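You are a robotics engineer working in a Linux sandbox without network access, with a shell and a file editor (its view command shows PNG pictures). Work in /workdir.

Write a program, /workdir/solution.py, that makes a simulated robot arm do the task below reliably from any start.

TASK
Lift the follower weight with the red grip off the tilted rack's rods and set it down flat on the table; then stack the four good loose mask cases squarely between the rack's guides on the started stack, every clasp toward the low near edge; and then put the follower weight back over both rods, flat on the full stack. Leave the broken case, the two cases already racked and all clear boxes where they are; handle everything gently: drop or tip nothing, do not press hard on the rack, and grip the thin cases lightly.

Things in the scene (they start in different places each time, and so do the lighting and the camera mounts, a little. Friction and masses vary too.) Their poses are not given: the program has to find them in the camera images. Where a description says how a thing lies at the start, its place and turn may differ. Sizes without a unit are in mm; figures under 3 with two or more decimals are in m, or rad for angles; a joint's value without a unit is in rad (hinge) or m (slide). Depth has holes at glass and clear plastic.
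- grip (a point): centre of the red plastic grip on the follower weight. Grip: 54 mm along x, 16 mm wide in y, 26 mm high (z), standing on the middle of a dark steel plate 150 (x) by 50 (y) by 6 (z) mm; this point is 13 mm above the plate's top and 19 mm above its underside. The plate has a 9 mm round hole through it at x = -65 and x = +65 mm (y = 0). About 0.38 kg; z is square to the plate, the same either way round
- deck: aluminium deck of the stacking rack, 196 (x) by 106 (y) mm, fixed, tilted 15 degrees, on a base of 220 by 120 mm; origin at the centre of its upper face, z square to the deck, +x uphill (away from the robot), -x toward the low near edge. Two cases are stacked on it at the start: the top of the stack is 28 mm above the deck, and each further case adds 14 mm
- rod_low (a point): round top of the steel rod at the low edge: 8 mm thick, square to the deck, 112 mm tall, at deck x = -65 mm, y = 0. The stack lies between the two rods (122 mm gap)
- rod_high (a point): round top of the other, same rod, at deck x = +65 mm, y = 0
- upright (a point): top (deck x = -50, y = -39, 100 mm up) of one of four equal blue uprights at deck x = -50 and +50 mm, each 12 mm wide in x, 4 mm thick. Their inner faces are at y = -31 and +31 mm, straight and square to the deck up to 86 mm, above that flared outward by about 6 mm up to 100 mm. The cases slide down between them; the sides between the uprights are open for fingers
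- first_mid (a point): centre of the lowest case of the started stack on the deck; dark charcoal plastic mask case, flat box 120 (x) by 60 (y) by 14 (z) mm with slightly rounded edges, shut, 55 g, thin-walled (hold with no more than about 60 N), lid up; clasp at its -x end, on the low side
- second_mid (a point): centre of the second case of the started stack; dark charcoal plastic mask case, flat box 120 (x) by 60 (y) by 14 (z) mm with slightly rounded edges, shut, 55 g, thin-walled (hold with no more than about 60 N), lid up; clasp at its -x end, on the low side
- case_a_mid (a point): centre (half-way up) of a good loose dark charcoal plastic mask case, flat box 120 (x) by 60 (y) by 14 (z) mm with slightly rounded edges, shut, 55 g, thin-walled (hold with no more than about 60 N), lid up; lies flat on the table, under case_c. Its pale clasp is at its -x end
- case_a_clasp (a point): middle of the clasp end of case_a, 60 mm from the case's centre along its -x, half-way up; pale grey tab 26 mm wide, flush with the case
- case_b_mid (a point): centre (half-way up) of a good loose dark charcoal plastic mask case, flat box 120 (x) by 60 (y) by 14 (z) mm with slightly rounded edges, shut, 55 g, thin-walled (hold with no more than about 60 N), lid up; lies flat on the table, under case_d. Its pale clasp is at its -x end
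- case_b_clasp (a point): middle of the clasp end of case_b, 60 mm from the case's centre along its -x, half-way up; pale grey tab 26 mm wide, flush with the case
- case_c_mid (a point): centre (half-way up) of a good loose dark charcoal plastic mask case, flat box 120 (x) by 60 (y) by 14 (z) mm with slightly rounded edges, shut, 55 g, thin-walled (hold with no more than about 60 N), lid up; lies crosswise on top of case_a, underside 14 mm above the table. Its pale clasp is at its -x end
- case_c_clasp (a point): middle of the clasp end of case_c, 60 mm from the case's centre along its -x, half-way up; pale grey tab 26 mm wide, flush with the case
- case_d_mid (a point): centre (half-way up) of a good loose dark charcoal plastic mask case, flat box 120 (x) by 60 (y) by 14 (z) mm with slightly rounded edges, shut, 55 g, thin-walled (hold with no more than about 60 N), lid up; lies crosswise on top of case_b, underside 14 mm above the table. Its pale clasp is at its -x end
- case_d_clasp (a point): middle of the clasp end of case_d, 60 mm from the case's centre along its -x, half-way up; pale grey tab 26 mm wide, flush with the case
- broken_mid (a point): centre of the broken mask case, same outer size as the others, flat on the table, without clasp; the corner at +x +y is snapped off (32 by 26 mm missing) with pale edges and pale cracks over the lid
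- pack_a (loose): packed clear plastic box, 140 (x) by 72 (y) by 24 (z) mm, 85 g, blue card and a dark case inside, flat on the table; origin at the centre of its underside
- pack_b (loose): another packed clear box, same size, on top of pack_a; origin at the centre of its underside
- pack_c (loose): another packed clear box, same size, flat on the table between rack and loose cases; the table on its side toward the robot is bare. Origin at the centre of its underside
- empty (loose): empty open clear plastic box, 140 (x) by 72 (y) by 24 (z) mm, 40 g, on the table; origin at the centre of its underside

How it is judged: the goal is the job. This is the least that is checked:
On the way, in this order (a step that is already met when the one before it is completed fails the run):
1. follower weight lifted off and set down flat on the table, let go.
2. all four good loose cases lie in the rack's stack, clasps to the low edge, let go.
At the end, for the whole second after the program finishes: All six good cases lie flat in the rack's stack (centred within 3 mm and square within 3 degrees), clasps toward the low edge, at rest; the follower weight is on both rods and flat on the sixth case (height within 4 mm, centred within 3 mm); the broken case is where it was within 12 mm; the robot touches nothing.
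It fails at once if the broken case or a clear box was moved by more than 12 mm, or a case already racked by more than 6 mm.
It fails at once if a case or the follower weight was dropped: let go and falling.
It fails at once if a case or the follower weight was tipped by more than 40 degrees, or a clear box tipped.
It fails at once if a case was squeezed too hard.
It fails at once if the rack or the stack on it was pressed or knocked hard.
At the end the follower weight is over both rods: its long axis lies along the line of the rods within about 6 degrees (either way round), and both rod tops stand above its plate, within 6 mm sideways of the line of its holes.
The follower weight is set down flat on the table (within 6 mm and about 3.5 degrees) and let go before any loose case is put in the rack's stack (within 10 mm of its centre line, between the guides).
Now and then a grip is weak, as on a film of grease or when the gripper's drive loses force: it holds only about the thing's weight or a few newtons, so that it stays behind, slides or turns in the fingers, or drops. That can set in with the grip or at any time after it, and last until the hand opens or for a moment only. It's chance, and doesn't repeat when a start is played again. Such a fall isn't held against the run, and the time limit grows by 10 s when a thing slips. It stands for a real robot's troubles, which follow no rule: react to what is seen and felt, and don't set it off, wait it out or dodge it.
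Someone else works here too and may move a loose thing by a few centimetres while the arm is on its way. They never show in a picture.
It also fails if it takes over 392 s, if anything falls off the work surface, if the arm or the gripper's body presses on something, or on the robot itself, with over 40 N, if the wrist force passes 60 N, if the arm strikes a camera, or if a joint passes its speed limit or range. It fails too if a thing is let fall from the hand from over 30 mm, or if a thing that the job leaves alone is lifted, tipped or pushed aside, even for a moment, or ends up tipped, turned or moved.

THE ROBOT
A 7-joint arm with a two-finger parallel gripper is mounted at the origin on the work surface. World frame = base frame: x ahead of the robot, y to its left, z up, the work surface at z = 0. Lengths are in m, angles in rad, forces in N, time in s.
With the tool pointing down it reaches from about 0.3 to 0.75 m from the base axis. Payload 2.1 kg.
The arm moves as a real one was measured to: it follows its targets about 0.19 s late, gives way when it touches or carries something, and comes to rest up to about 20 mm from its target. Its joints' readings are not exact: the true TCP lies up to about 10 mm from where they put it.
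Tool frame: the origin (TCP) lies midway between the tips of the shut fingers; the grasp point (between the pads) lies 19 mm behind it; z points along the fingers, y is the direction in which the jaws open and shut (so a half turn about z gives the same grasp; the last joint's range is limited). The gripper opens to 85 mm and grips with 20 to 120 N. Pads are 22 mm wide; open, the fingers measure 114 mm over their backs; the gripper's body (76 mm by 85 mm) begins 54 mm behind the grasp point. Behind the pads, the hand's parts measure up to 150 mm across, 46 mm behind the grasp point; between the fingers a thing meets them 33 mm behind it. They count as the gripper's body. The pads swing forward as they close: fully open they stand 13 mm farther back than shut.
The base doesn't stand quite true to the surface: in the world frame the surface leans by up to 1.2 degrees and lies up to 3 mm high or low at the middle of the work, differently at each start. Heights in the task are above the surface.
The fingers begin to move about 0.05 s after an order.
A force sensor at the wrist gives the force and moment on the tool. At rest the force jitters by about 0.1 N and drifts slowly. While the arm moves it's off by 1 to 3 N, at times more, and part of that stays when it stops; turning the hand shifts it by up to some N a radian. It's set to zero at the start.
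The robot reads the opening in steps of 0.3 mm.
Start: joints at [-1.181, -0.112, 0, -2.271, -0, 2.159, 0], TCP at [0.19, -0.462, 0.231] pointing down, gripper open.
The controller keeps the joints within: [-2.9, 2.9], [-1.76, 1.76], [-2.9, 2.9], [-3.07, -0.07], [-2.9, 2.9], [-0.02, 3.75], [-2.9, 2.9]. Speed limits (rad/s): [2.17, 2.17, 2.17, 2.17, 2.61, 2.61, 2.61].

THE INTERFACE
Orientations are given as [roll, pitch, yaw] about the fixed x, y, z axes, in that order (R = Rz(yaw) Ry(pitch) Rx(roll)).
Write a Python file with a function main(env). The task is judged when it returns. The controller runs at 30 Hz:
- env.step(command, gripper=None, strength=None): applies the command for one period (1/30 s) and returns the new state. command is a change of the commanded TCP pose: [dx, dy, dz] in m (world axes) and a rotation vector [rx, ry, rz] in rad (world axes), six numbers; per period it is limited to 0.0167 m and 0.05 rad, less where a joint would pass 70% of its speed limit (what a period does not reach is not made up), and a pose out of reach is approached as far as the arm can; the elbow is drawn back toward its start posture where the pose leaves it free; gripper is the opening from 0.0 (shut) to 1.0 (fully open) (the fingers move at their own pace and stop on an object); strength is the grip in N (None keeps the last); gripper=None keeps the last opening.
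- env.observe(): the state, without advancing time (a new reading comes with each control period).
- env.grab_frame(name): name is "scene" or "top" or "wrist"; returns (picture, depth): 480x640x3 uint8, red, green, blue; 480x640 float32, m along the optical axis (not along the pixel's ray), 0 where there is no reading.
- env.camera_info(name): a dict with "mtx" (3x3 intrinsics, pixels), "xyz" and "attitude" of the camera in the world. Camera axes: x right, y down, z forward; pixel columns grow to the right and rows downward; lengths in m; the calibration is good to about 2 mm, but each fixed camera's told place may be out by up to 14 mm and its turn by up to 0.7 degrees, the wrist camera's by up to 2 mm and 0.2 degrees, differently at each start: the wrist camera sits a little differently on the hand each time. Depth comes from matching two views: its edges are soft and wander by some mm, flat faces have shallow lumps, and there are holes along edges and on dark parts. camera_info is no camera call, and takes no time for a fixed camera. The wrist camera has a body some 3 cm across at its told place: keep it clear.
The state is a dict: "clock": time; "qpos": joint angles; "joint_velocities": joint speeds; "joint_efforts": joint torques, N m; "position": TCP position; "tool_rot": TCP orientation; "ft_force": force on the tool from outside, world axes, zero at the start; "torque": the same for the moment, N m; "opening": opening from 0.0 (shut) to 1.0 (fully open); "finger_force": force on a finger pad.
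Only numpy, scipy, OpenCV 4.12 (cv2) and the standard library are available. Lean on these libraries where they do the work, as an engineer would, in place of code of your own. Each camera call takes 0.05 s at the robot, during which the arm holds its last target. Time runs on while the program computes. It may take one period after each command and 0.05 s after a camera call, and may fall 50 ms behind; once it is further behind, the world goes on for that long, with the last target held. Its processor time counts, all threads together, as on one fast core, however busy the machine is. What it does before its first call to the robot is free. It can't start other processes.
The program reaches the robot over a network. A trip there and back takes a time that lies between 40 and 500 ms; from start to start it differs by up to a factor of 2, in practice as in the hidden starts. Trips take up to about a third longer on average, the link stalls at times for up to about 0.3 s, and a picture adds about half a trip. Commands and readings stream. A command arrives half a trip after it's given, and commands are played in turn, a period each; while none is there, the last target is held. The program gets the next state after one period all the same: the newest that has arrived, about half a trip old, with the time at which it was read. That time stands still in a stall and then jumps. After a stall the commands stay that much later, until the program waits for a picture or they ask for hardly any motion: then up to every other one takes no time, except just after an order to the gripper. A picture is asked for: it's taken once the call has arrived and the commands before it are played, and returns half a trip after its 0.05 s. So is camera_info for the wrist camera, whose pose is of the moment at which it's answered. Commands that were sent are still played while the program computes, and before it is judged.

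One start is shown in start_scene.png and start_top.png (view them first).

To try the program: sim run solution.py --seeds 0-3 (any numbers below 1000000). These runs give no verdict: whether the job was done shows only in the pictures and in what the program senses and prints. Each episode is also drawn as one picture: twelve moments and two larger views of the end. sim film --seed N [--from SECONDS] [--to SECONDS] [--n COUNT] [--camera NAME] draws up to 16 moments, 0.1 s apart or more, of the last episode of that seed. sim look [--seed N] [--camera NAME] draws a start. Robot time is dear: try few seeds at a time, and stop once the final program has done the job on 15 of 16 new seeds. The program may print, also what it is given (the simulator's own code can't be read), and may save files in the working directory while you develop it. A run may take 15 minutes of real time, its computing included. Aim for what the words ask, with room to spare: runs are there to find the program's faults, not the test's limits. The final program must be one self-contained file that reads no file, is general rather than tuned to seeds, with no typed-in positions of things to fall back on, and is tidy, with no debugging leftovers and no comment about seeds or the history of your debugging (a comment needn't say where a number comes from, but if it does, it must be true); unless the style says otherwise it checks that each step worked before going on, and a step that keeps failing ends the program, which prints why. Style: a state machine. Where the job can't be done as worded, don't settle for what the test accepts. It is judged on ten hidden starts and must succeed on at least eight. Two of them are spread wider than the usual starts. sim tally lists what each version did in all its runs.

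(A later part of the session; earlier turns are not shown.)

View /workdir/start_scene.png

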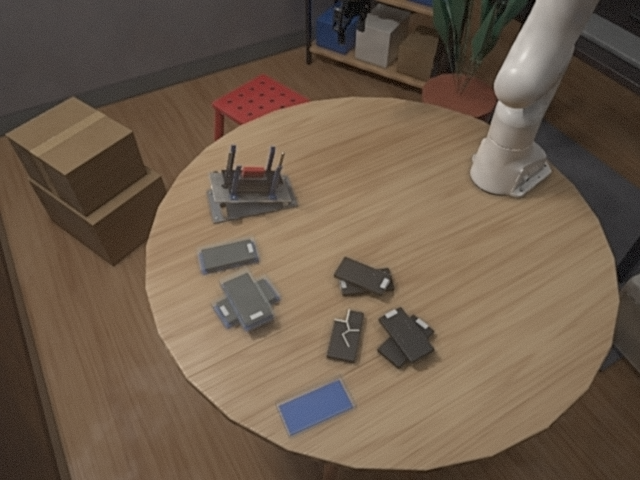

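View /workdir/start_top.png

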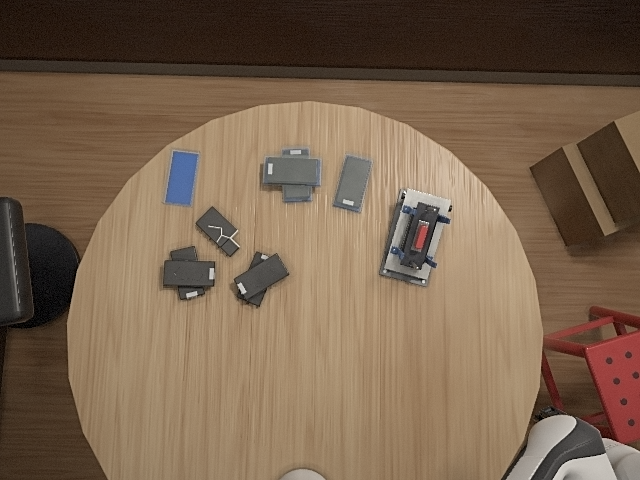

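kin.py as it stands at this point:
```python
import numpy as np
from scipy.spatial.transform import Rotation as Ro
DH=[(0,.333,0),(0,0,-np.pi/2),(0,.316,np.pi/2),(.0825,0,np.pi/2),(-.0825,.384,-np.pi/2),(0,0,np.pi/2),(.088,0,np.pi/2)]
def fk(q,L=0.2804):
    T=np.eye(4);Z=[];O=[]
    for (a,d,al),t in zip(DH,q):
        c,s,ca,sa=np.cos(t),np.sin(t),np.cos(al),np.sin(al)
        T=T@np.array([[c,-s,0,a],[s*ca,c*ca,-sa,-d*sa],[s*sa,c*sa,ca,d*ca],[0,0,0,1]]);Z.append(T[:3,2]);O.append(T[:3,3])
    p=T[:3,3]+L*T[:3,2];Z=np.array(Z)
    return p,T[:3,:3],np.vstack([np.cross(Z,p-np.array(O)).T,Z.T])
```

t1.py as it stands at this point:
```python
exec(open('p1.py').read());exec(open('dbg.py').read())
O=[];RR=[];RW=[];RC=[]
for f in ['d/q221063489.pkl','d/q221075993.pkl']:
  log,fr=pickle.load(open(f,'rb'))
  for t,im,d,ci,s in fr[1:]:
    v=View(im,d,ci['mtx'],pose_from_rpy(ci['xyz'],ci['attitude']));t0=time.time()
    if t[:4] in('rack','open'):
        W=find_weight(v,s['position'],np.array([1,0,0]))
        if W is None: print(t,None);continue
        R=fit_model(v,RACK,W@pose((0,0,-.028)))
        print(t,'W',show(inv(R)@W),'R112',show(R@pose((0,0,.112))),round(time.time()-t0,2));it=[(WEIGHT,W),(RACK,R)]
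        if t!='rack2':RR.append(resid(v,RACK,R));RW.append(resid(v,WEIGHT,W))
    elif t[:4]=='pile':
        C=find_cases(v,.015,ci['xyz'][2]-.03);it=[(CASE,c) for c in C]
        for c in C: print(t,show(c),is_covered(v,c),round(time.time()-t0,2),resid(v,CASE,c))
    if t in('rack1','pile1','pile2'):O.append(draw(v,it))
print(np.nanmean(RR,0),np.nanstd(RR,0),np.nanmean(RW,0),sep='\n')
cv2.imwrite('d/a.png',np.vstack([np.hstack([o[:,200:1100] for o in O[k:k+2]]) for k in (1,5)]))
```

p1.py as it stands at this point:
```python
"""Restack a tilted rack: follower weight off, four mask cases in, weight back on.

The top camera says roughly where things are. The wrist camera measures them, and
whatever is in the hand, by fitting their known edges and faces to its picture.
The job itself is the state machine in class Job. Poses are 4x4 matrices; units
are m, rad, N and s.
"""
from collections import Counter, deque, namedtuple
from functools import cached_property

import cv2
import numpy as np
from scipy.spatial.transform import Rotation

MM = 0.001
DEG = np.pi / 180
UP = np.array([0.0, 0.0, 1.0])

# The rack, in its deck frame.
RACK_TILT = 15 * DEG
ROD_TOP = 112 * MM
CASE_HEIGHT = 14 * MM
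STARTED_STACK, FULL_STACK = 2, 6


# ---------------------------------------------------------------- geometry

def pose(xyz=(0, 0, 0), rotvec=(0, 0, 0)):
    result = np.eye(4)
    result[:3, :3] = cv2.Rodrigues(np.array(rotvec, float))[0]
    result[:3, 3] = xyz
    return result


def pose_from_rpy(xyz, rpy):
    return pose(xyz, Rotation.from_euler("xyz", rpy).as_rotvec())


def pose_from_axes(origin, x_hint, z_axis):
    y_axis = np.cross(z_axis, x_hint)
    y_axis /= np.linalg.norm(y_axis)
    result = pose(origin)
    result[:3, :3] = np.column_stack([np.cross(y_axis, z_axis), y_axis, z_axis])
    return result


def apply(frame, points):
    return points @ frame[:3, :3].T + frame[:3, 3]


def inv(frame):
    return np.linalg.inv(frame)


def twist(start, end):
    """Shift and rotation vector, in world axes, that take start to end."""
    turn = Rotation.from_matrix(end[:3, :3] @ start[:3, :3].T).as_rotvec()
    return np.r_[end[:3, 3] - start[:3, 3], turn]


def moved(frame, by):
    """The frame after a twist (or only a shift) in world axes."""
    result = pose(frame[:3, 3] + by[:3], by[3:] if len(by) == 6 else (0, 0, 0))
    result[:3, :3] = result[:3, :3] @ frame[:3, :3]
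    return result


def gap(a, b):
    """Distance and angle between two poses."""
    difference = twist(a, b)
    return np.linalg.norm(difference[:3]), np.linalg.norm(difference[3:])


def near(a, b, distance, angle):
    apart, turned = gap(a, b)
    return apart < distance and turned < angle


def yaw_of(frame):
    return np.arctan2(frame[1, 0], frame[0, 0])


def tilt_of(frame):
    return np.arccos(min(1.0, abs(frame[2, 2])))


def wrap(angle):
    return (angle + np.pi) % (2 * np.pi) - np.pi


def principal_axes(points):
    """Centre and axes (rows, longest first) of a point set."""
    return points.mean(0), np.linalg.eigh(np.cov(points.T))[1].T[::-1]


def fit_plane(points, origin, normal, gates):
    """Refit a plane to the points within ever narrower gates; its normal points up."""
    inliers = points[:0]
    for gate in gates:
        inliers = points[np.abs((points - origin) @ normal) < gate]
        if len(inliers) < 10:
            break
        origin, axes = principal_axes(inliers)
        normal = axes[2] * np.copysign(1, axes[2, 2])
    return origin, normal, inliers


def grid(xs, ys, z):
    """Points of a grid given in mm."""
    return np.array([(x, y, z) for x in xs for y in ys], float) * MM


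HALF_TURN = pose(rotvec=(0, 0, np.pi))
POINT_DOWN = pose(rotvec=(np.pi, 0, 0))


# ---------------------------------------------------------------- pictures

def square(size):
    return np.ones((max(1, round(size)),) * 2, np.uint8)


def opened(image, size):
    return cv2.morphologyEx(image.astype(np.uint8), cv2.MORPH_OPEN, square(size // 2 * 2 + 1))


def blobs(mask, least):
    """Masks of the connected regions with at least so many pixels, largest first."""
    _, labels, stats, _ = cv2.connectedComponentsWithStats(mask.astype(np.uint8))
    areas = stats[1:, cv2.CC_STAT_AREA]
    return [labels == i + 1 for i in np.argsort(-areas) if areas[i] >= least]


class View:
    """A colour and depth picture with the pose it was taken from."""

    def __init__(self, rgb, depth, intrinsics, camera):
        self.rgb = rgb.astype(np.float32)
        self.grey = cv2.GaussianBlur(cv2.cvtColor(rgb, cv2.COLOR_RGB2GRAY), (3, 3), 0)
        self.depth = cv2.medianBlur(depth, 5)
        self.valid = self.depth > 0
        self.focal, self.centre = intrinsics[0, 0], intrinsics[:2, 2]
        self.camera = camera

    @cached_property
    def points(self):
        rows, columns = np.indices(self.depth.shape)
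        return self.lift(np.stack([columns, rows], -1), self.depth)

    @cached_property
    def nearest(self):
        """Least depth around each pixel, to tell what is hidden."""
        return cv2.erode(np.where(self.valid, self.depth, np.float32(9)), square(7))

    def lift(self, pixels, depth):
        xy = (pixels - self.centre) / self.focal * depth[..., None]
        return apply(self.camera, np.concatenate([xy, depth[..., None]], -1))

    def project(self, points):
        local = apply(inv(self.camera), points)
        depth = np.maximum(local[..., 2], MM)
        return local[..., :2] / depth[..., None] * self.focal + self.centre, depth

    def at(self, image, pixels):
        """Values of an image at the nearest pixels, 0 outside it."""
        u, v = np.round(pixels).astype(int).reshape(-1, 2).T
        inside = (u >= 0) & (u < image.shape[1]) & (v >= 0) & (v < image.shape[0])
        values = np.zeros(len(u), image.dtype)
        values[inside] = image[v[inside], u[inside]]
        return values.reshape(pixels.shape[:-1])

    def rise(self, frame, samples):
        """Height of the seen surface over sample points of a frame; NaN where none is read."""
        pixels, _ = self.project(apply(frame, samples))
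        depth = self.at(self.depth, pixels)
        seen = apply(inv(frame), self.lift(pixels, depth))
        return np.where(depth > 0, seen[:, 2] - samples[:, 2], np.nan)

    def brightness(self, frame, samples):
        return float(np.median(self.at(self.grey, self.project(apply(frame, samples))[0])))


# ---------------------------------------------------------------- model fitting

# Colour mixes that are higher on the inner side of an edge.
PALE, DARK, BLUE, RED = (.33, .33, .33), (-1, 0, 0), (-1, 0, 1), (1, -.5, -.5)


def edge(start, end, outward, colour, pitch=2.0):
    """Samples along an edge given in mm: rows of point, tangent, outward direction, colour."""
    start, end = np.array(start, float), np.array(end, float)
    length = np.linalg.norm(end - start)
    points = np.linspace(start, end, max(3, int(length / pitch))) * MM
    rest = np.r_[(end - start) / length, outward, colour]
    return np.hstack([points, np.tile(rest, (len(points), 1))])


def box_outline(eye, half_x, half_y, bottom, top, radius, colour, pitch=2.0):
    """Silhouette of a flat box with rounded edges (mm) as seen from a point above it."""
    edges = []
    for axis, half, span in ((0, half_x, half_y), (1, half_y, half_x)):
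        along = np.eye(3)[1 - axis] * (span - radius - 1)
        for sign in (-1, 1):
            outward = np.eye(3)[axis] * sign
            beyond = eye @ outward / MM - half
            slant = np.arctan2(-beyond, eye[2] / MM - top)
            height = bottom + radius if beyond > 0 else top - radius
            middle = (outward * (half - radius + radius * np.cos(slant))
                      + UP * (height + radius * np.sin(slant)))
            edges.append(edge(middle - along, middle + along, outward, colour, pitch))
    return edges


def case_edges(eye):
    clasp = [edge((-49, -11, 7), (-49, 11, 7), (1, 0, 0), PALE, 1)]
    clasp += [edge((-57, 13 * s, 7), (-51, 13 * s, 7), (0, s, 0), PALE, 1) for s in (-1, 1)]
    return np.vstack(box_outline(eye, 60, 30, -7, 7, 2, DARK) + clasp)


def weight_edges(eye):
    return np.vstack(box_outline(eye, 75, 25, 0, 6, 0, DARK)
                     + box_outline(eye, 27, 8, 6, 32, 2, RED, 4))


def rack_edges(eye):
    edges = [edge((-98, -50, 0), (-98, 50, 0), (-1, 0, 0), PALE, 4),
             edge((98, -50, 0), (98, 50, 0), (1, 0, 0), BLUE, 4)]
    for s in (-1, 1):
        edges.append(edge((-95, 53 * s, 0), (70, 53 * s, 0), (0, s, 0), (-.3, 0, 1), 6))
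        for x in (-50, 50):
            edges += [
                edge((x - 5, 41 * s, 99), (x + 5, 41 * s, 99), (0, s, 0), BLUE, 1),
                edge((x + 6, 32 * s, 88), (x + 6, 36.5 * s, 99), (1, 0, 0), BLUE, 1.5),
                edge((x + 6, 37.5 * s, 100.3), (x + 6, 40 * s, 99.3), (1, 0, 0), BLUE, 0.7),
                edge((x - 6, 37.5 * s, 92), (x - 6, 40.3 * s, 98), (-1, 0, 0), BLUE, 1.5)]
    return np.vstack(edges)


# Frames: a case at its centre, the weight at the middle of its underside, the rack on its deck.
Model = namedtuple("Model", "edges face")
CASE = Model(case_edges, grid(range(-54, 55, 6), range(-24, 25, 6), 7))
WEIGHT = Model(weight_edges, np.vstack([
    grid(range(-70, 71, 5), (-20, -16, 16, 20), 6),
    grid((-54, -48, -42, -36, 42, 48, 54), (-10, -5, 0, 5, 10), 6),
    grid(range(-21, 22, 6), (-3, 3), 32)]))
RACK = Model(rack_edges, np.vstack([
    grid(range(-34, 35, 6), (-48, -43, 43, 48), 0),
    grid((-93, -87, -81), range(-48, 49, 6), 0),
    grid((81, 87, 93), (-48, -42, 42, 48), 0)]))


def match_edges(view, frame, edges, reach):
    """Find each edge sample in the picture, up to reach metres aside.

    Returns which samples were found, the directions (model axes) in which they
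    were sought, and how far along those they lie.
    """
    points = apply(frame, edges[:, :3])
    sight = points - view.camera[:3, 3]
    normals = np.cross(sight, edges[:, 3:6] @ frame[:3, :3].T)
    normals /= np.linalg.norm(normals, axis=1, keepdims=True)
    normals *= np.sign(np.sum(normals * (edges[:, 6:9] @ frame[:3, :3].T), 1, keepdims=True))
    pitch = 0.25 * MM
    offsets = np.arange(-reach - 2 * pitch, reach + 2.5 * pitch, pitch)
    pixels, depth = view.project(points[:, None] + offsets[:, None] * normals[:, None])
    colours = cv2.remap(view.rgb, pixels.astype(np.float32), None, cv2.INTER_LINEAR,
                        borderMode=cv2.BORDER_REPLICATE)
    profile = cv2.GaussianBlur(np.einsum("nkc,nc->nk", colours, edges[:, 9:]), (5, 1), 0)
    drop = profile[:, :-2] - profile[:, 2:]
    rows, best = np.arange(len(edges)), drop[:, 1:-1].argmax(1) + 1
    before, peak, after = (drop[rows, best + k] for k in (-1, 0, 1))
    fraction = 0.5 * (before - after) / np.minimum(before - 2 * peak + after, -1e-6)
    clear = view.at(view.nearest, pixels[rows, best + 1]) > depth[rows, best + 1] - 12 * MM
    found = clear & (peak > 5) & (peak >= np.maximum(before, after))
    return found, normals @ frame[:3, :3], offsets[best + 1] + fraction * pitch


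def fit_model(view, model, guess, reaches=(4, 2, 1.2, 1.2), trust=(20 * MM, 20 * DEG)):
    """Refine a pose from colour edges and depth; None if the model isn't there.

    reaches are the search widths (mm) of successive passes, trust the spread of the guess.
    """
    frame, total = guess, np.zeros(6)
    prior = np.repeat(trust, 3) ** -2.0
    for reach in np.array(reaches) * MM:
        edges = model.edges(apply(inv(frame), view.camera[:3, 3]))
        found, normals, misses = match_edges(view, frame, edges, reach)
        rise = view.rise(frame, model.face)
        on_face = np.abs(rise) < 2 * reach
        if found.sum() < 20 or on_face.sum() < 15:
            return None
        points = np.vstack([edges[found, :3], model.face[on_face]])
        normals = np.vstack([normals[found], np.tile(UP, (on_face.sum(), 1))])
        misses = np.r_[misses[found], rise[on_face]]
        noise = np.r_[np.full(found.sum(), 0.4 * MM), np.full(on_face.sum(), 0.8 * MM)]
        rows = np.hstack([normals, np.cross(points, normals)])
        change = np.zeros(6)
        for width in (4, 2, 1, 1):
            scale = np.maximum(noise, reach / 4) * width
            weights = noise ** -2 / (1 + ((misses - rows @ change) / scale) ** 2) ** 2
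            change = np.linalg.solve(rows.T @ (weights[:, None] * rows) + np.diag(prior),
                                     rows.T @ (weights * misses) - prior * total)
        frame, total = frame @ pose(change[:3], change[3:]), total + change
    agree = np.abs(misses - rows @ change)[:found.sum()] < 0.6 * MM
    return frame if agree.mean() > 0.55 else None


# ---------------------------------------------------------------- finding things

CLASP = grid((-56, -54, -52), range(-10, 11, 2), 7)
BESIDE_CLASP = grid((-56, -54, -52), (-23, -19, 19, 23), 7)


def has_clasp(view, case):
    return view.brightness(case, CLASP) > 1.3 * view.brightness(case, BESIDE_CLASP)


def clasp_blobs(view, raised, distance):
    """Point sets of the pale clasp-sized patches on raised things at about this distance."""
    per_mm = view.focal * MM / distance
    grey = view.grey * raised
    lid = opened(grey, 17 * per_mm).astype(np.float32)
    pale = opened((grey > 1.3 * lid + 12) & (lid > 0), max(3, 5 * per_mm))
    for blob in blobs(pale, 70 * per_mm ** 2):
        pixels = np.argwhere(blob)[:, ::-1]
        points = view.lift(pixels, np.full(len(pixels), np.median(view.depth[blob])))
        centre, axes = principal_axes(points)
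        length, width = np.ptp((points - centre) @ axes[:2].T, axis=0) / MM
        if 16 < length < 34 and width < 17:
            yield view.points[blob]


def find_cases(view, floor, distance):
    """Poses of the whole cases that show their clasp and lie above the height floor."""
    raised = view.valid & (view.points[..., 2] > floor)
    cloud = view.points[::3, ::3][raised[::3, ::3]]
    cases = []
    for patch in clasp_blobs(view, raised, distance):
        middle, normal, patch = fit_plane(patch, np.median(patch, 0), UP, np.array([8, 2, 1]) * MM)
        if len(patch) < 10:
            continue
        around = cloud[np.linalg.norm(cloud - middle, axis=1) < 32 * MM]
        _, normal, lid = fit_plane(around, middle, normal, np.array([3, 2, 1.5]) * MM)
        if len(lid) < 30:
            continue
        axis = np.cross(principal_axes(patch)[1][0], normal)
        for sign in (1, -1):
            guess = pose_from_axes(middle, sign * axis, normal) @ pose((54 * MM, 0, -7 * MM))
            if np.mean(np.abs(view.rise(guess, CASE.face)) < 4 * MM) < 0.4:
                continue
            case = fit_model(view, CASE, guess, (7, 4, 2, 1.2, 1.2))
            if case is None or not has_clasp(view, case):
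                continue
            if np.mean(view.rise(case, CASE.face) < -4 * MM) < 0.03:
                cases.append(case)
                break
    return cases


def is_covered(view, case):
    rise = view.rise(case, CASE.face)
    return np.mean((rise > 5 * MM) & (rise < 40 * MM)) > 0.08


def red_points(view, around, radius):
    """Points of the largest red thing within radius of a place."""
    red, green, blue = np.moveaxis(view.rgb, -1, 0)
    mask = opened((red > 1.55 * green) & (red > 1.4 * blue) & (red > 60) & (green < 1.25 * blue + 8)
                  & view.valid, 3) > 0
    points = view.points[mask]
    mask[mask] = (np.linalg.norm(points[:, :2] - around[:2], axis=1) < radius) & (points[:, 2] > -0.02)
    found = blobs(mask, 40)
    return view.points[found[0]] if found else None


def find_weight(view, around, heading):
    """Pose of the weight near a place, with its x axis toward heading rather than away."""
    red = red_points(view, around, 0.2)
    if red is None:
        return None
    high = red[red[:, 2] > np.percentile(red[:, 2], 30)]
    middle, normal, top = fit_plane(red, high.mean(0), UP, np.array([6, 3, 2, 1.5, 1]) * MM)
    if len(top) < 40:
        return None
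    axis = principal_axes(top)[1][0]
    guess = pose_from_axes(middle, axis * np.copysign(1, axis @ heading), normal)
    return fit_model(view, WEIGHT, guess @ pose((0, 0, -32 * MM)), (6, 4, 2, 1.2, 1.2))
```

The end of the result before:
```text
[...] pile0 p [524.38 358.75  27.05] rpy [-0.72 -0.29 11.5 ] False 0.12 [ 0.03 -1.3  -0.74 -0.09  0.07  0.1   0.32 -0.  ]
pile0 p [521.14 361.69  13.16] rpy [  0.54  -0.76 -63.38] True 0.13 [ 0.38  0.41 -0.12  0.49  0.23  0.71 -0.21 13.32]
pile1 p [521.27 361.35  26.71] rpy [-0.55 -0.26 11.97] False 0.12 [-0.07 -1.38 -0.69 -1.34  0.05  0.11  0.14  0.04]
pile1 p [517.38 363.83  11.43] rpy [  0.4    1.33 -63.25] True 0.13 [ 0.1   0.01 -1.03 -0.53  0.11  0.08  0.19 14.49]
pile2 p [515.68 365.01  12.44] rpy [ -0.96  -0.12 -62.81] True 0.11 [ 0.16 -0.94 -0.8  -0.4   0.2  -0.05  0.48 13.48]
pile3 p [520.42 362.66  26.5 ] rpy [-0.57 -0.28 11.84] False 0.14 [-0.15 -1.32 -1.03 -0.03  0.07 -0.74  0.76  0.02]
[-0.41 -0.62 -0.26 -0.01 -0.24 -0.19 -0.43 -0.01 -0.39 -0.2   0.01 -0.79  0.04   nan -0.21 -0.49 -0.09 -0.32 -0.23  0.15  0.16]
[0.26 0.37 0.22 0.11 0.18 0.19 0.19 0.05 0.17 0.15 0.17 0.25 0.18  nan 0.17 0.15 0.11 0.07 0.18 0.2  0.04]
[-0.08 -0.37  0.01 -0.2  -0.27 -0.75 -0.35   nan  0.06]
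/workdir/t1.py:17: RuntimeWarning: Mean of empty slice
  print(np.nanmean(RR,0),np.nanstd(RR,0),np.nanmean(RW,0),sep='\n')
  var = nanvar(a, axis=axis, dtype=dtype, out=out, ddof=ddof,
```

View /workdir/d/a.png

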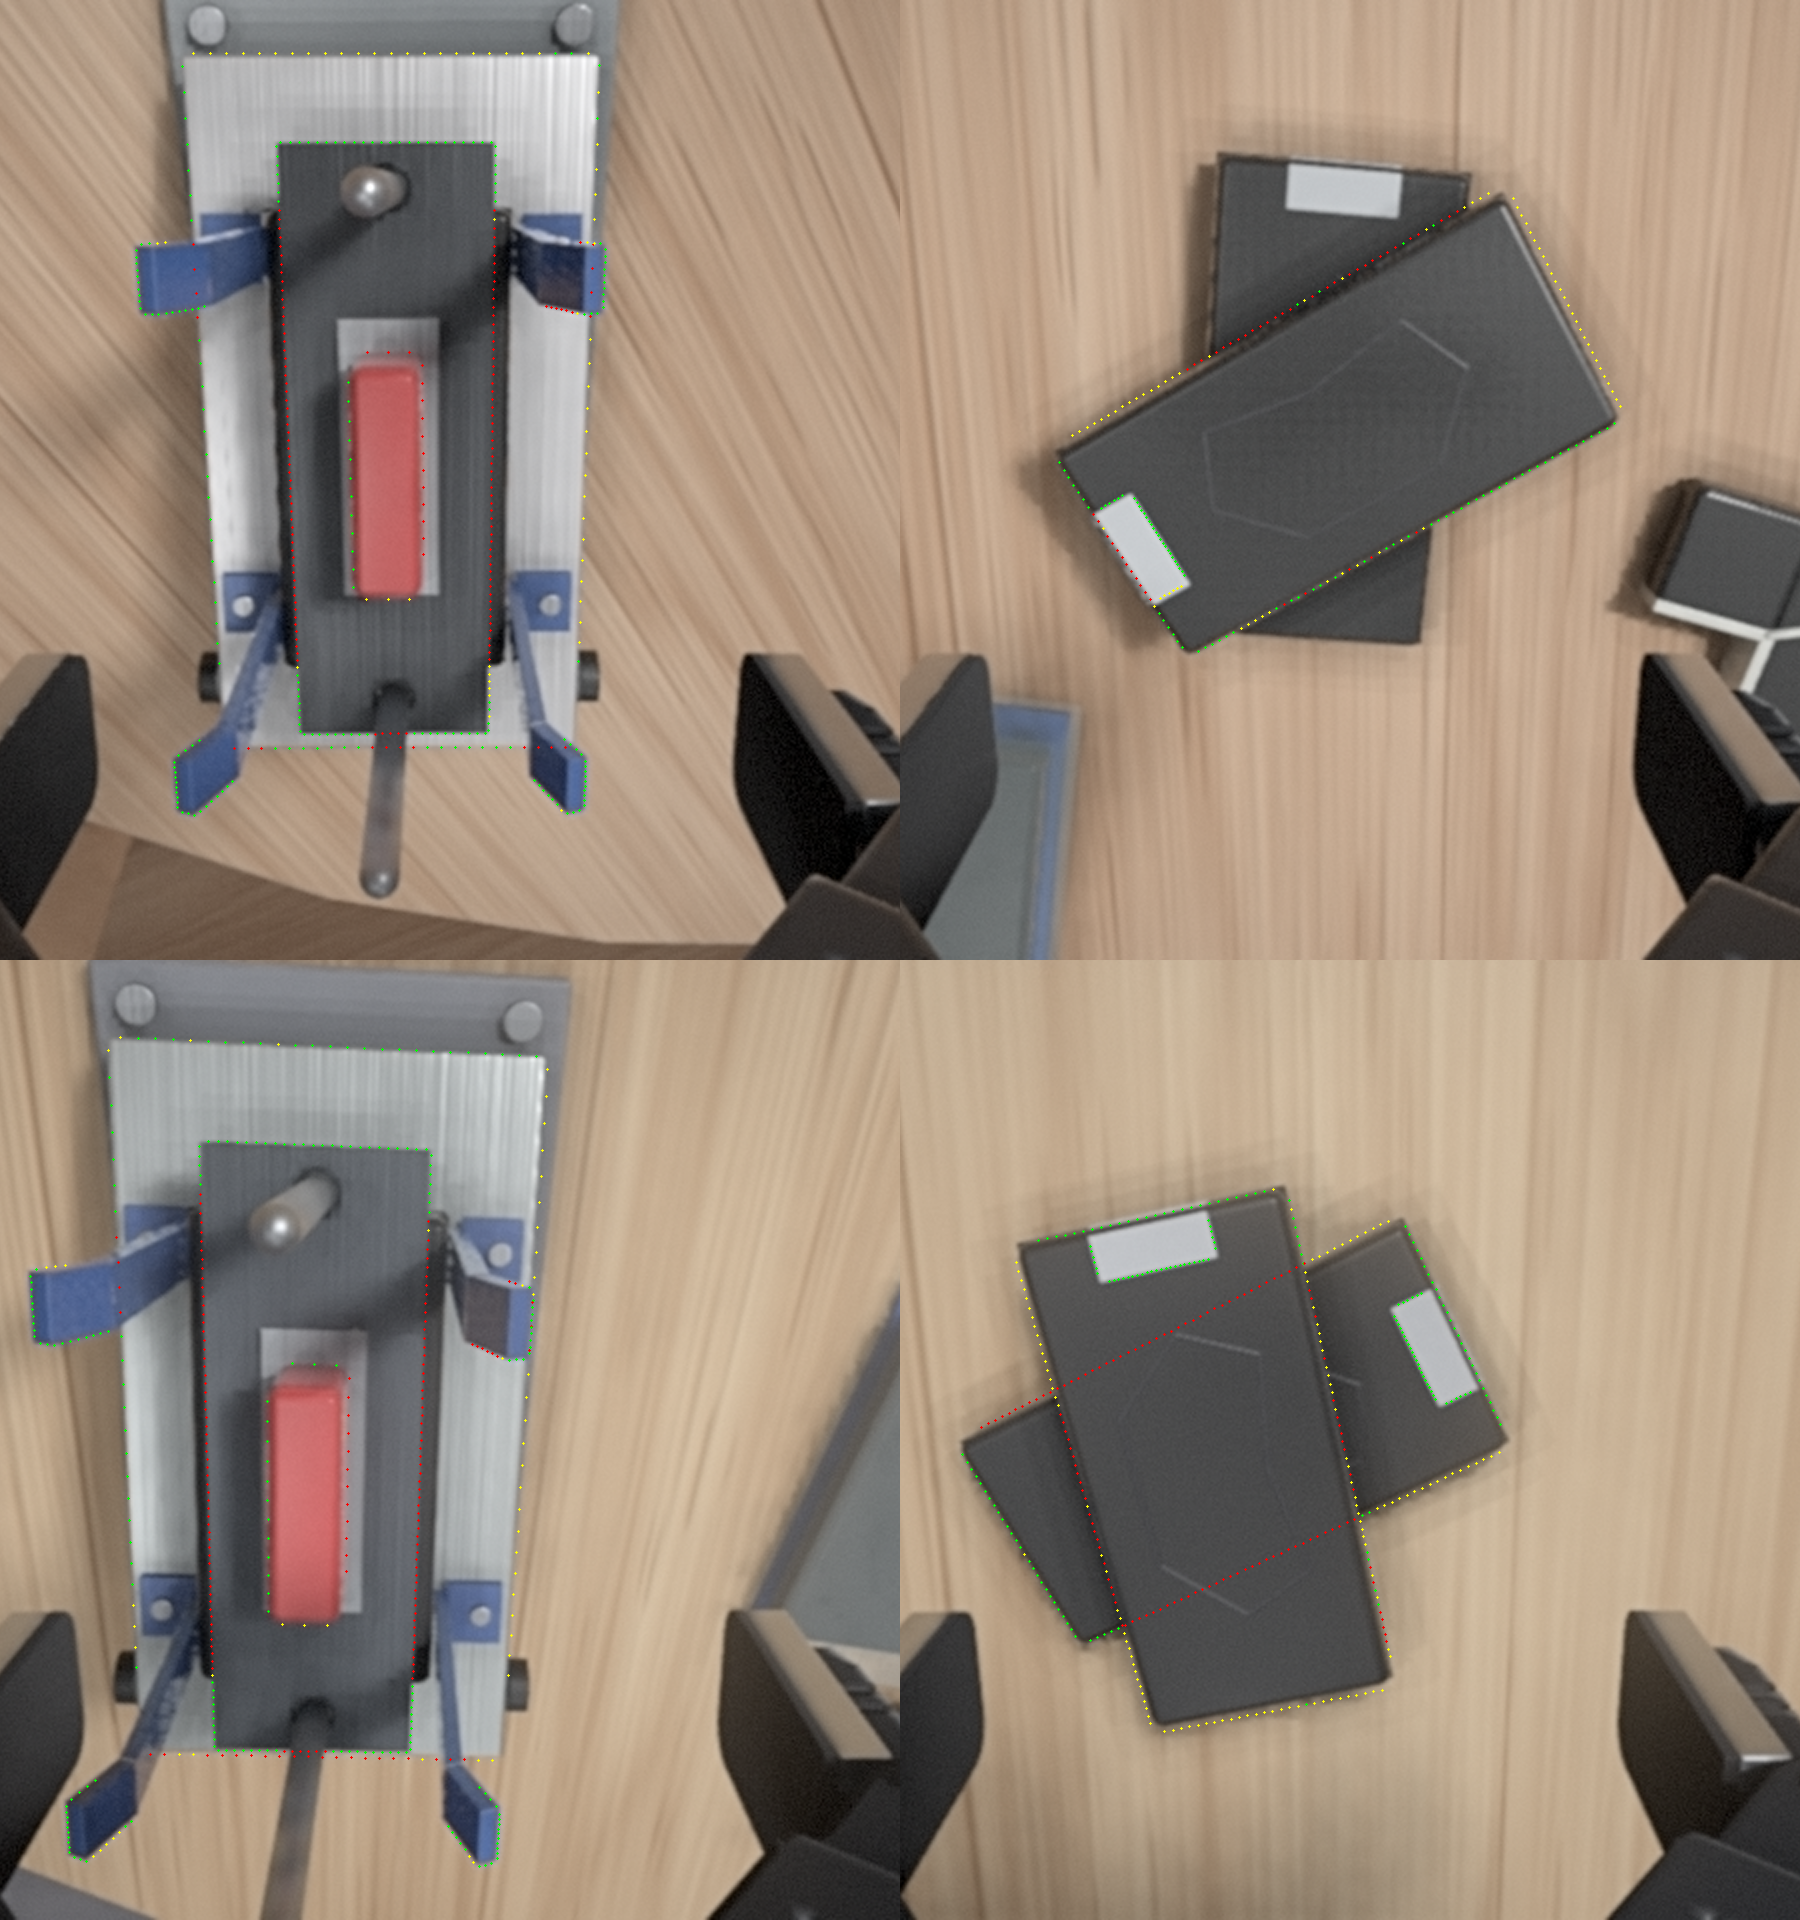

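```bash
cd /workdir; sed -i 's/box_outline(eye, 60, 30, -7, 7, 2, DARK)/box_outline(eye, 59.4, 29.4, -7, 7, 2, DARK)/' p1.py; python3 t1.py 2>/dev/null | grep pile; cat > t2.py <<'E'
exec(open('p1.py').read());exec(open('dbg.py').read())
from kin import fk
from scipy.optimize import least_squares
def FK(q): p,R,_=fk(q);T=np.eye(4);T[:3,:3]=R;T[:3,3]=p;return T
for f in ['d/q221063489.pkl','d/q221075993.pkl']:
  log,fr=pickle.load(open(f,'rb'));obs=[];pl=[]
  for t,im,d,ci,s in fr[1:]:
    if t[:4]=='open':continue
    v=View(im,d,ci['mtx'],pose_from_rpy(ci['xyz'],ci['attitude']));Ti=inv(FK(s['qpos']))
    o,n,_=fit_plane(v.points[::4,::4][v.valid[::4,::4]],np.array([0,0,.005]),UP,[.008,.004,.002,.002]);pl.append((s['qpos'],apply(Ti,o),Ti[:3,:3]@n))
    if t[:4]=='rack':
        W=find_weight(v,s['position'],np.array([1,0,0]));obs.append((0,s['qpos'],Ti@fit_model(v,RACK,W@pose((0,0,-.028)))))
    if t[:4]=='pile':
        for c in find_cases(v,.015,ci['xyz'][2]-.03):
            if not is_covered(v,c): obs.append((1,s['qpos'],Ti@c))
  def res(x):
    H=pose(x[7:10],x[10:13]);r=[]
    for k in (0,1):
        Ts=[FK(q+x[:7])@H@T for kk,q,T in obs if kk==k];tw=np.array([twist(Ts[0],T) for T in Ts]);r+=list(((tw-tw.mean(0))*[3e3,3e3,3e3,300,300,300]).ravel())
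    n0=np.r_[x[13:15],1]
    for q,o,n in pl:
        T=FK(q+x[:7])@H;r+=[(apply(T,o)@n0-x[15])*3e3]+list((T[:3,:3]@n-n0)[:2]*400)
    return np.r_[r,x[:7]/.02,x[7:10]/.001,x[10:13]/.002]
  r=least_squares(res,np.zeros(16),x_scale=.01);print(np.sqrt((res(np.zeros(16))**2).mean()),np.sqrt((r.fun**2).mean()),r.x*1e3);print(r.fun[:len(obs)*6].reshape(-1,6)/3)
E
python3 t2.py
```

```text
pile0 p [493.5  100.18  28.5 ] rpy [ -0.9    0.75 119.26] False 0.11 [ 0.37  0.01 -0.13 -0.18  0.85  0.47  0.33  0.01]
pile1 p [491.93 103.19  28.29] rpy [ -0.71   0.66 119.56] False 0.11 [ 0.08 -0.01 -0.15 -0.64  0.85  0.33  0.31  0.03]
pile2 p [490.67 104.87  28.16] rpy [ -0.76   0.48 119.61] False 0.12 [-0.04 -0.05  0.03 -1.1   0.77  0.61 -0.11  0.03]
pile3 p [488.77 103.61  28.16] rpy [ -0.98   0.64 119.41] False 0.13 [-0.02 -0.52  0.01 -0.02  0.16  0.33  0.23  0.03]
pile0 p [523.61 359.    27.02] rpy [-0.63 -0.27 11.67] False 0.17 [-0.06 -0.17  0.05  0.05  0.77  0.31  0.09  0.01]
pile0 p [520.25 362.14  13.21] rpy [  0.33  -0.82 -63.64] True 0.18 [ 0.19  0.25 -0.15 -0.07  1.04  0.41  0.07 13.27]
pile1 p [520.51 361.29  26.69] rpy [-0.53 -0.18 11.94] False 0.15 [-0.09 -0.16 -0.04 -0.87  0.79  0.23 -0.    0.04]
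pile1 p [517.12 364.47  12.72] rpy [  0.24  -0.49 -63.29] True 0.16 [-0.03 -0.03 -0.28 -0.13  1.05  0.12  0.2  13.57]
pile2 p [519.49 362.74  26.52] rpy [-0.17 -0.15 12.04] False 0.16 [ 0.01 -0.89 -0.07 -0.95  0.05  0.25 -0.08  0.02]
pile2 p [515.2  365.57  12.52] rpy [ -0.1   -0.28 -63.26] True 0.17 [-0.02 -0.09 -0.06 -0.06  0.95 -0.    0.29 13.72]
pile3 p [519.67 363.1   26.48] rpy [-0.52 -0.29 11.84] False 0.17 [-0.07 -0.12 -0.74 -0.02  0.69 -0.17  0.2   0.03]
pile3 p [516.32 366.22  12.5 ] rpy [  0.12  -0.48 -63.42] True 0.17 [ 0.07 -0.17 -0.01 -0.01  0.45  0.2   0.18 13.62]
6.695090141805554 0.3691776363493749 [ -0.     4.91   7.57  -2.95  21.56  -8.06  -7.11  -1.49   0.89   0.17   1.59  -0.35  -0.07   1.36 -10.94   2.48]
[[-0.   -0.12  0.06 -0.13 -0.04  0.11]
 [ 0.02  0.13 -0.08  0.1   0.07  0.01]
 [ 0.01  0.12 -0.04  0.06  0.03 -0.01]
 [-0.03 -0.13  0.07 -0.04 -0.06 -0.11]
 [ 0.23  0.2   0.1   0.19 -0.17  0.  ]
 [ 0.15 -0.13 -0.05 -0.12  0.14  0.13]
 [-0.19 -0.15 -0.    0.01  0.18 -0.02]
 [-0.19  0.08 -0.05 -0.08 -0.15 -0.12]]
6.222229699993553 0.36156607985636724 [ 0.    3.15  0.32 -4.19 22.66 -5.69 -2.85 -1.14 -0.57  0.64  0.34 -0.38 -0.03 14.31  0.77  8.12]
[[-0.03 -0.02 -0.02 -0.1   0.1   0.13]
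 [-0.15 -0.04  0.06  0.05 -0.09 -0.12]
 [-0.12 -0.06  0.03  0.04 -0.1  -0.13]
 [ 0.29  0.12 -0.07  0.01  0.09  0.12]
 [ 0.24 -0.03  0.12 -0.06  0.02 -0.  ]
 [-0.26 -0.01  0.05 -0.12  0.03  0.06]
 [ 0.19  0.13 -0.06  0.34  0.08  0.02]
 [-0.18 -0.08 -0.11 -0.16 -0.13 -0.08]]
```

```bash
cd /workdir; cat > t3.py <<'E'
exec(open('p1.py').read());exec(open('dbg.py').read())
O=[]
for f in ['d/q221063489.pkl','d/q221075993.pkl']:
  log,fr=pickle.load(open(f,'rb'))
  for t,im,d,ci,s in fr[1:]:
    if t[:4]!='pile':continue
    v=View(im,d,ci['mtx'],pose_from_rpy(ci['xyz'],ci['attitude']))
    for c in find_cases(v,.015,ci['xyz'][2]-.03):
        if is_covered(v,c):continue
        eye=apply(inv(c),v.camera[:3,3])*1e3
        e=np.vstack(box_outline(eye/1e3,59,29,-7,7,0,DARK));e[:,2]=0.007;f_,n,m=match_edges(v,c,e,.004)
        g=np.r_[0,np.cumsum(np.abs(np.diff(e[:,3:],axis=0)).sum(1)>1e-6)];out=[]
        for k in range(4):
            mm=f_&(g==k);o=e[g==k][0,6:9];x=(e[g==k][0,:3]@o+np.median(m[mm]/(n[mm]@o)))*1e3
            out.append('(%5.1f %.2f)'%(np.degrees(np.arctan2(eye@o-x,eye[2]-7)),x))
        print(t,*out)
        if t=='pile2':
            X,Y=np.meshgrid(np.arange(-66,66,.075),np.arange(-34,34,.075));px=v.project(apply(c,np.stack([X,Y,X*0+7],-1)*MM))[0].astype(np.float32)
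            O.append(np.clip(cv2.remap(v.rgb,px,None,cv2.INTER_CUBIC)*1.5,0,255)[...,::-1].astype(np.uint8))
cv2.imwrite('d/a.png',np.vstack(O))
E
python3 t3.py
```

View /workdir/d/a.png

```text
pile0 (-13.7 59.35) ( -5.4 56.57) (-11.7 28.94) (  2.0 29.64)
pile1 (-19.2 58.90) ( -8.0 59.12) (-17.8 28.73) (  4.5 29.74)
pile2 (-24.7 58.69) (-11.4 58.97) (-23.2 28.77) (  5.7 29.55)
pile3 (  5.8 60.64) (-30.9 57.93) ( -5.3 29.25) ( -8.6 29.10)
pile0 (  2.4 59.86) (-21.8 58.62) (-12.6 30.97) (  2.3 29.97)
pile1 (  1.9 59.65) (-28.6 58.42) (-17.5 28.82) (  3.6 29.42)
pile2 (  4.8 60.44) (-37.2 57.26) (-21.7 28.67) (  3.8 29.28)
pile3 (-16.4 58.70) (-11.8 58.88) (  3.3 30.11) (-17.2 28.83)
```

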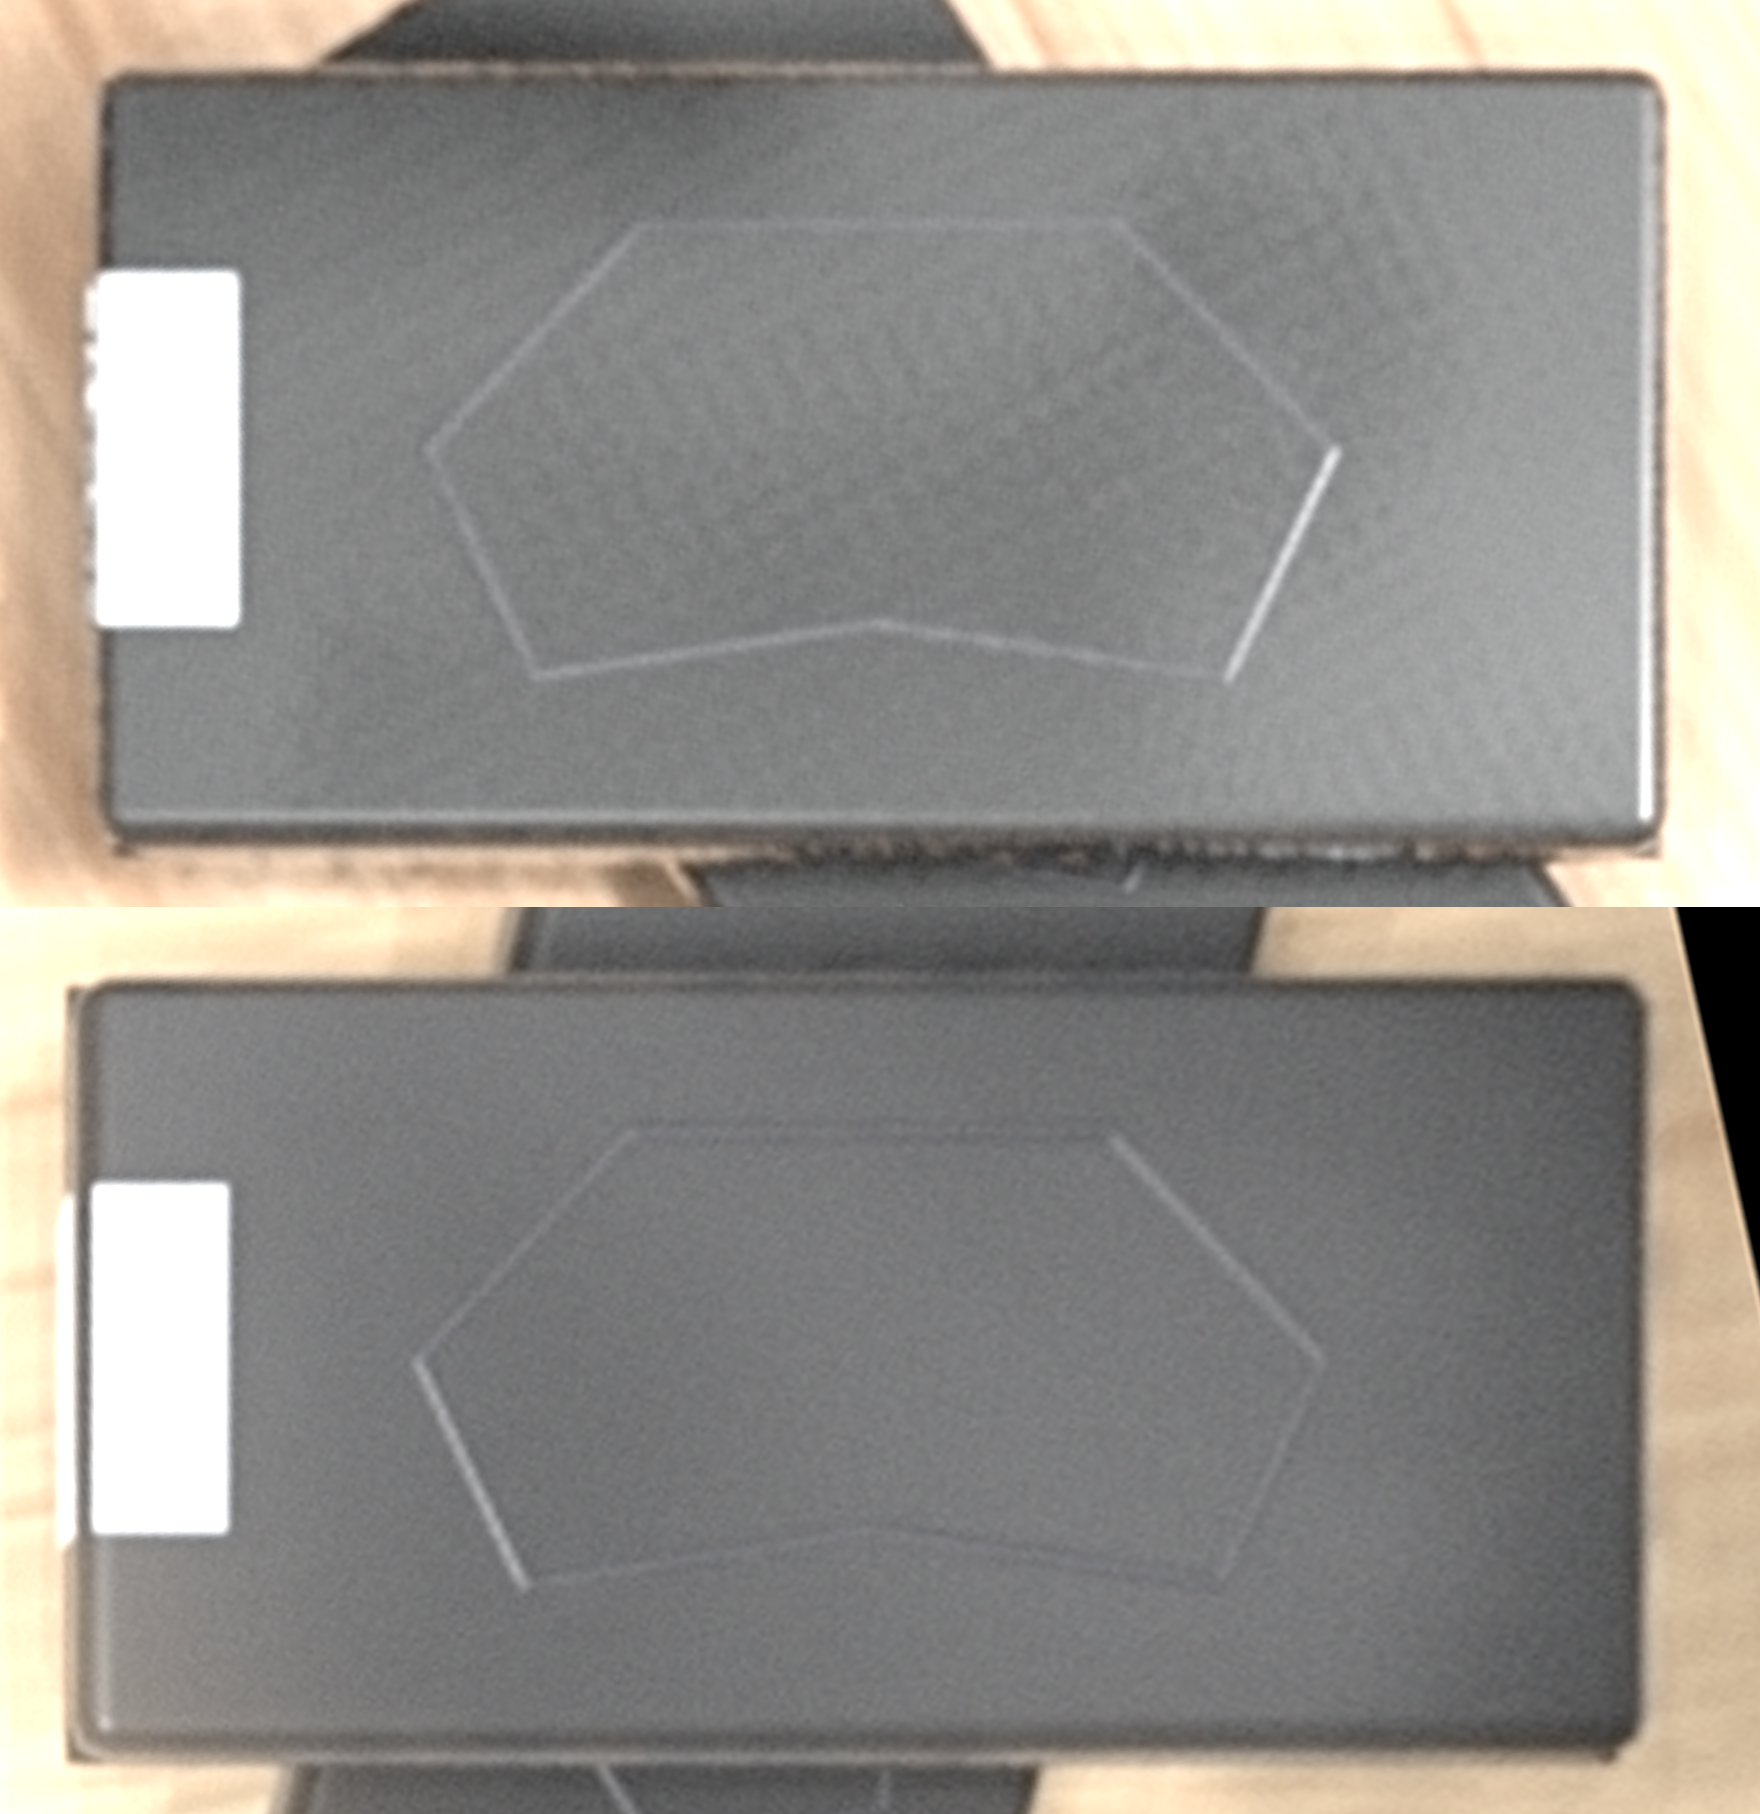

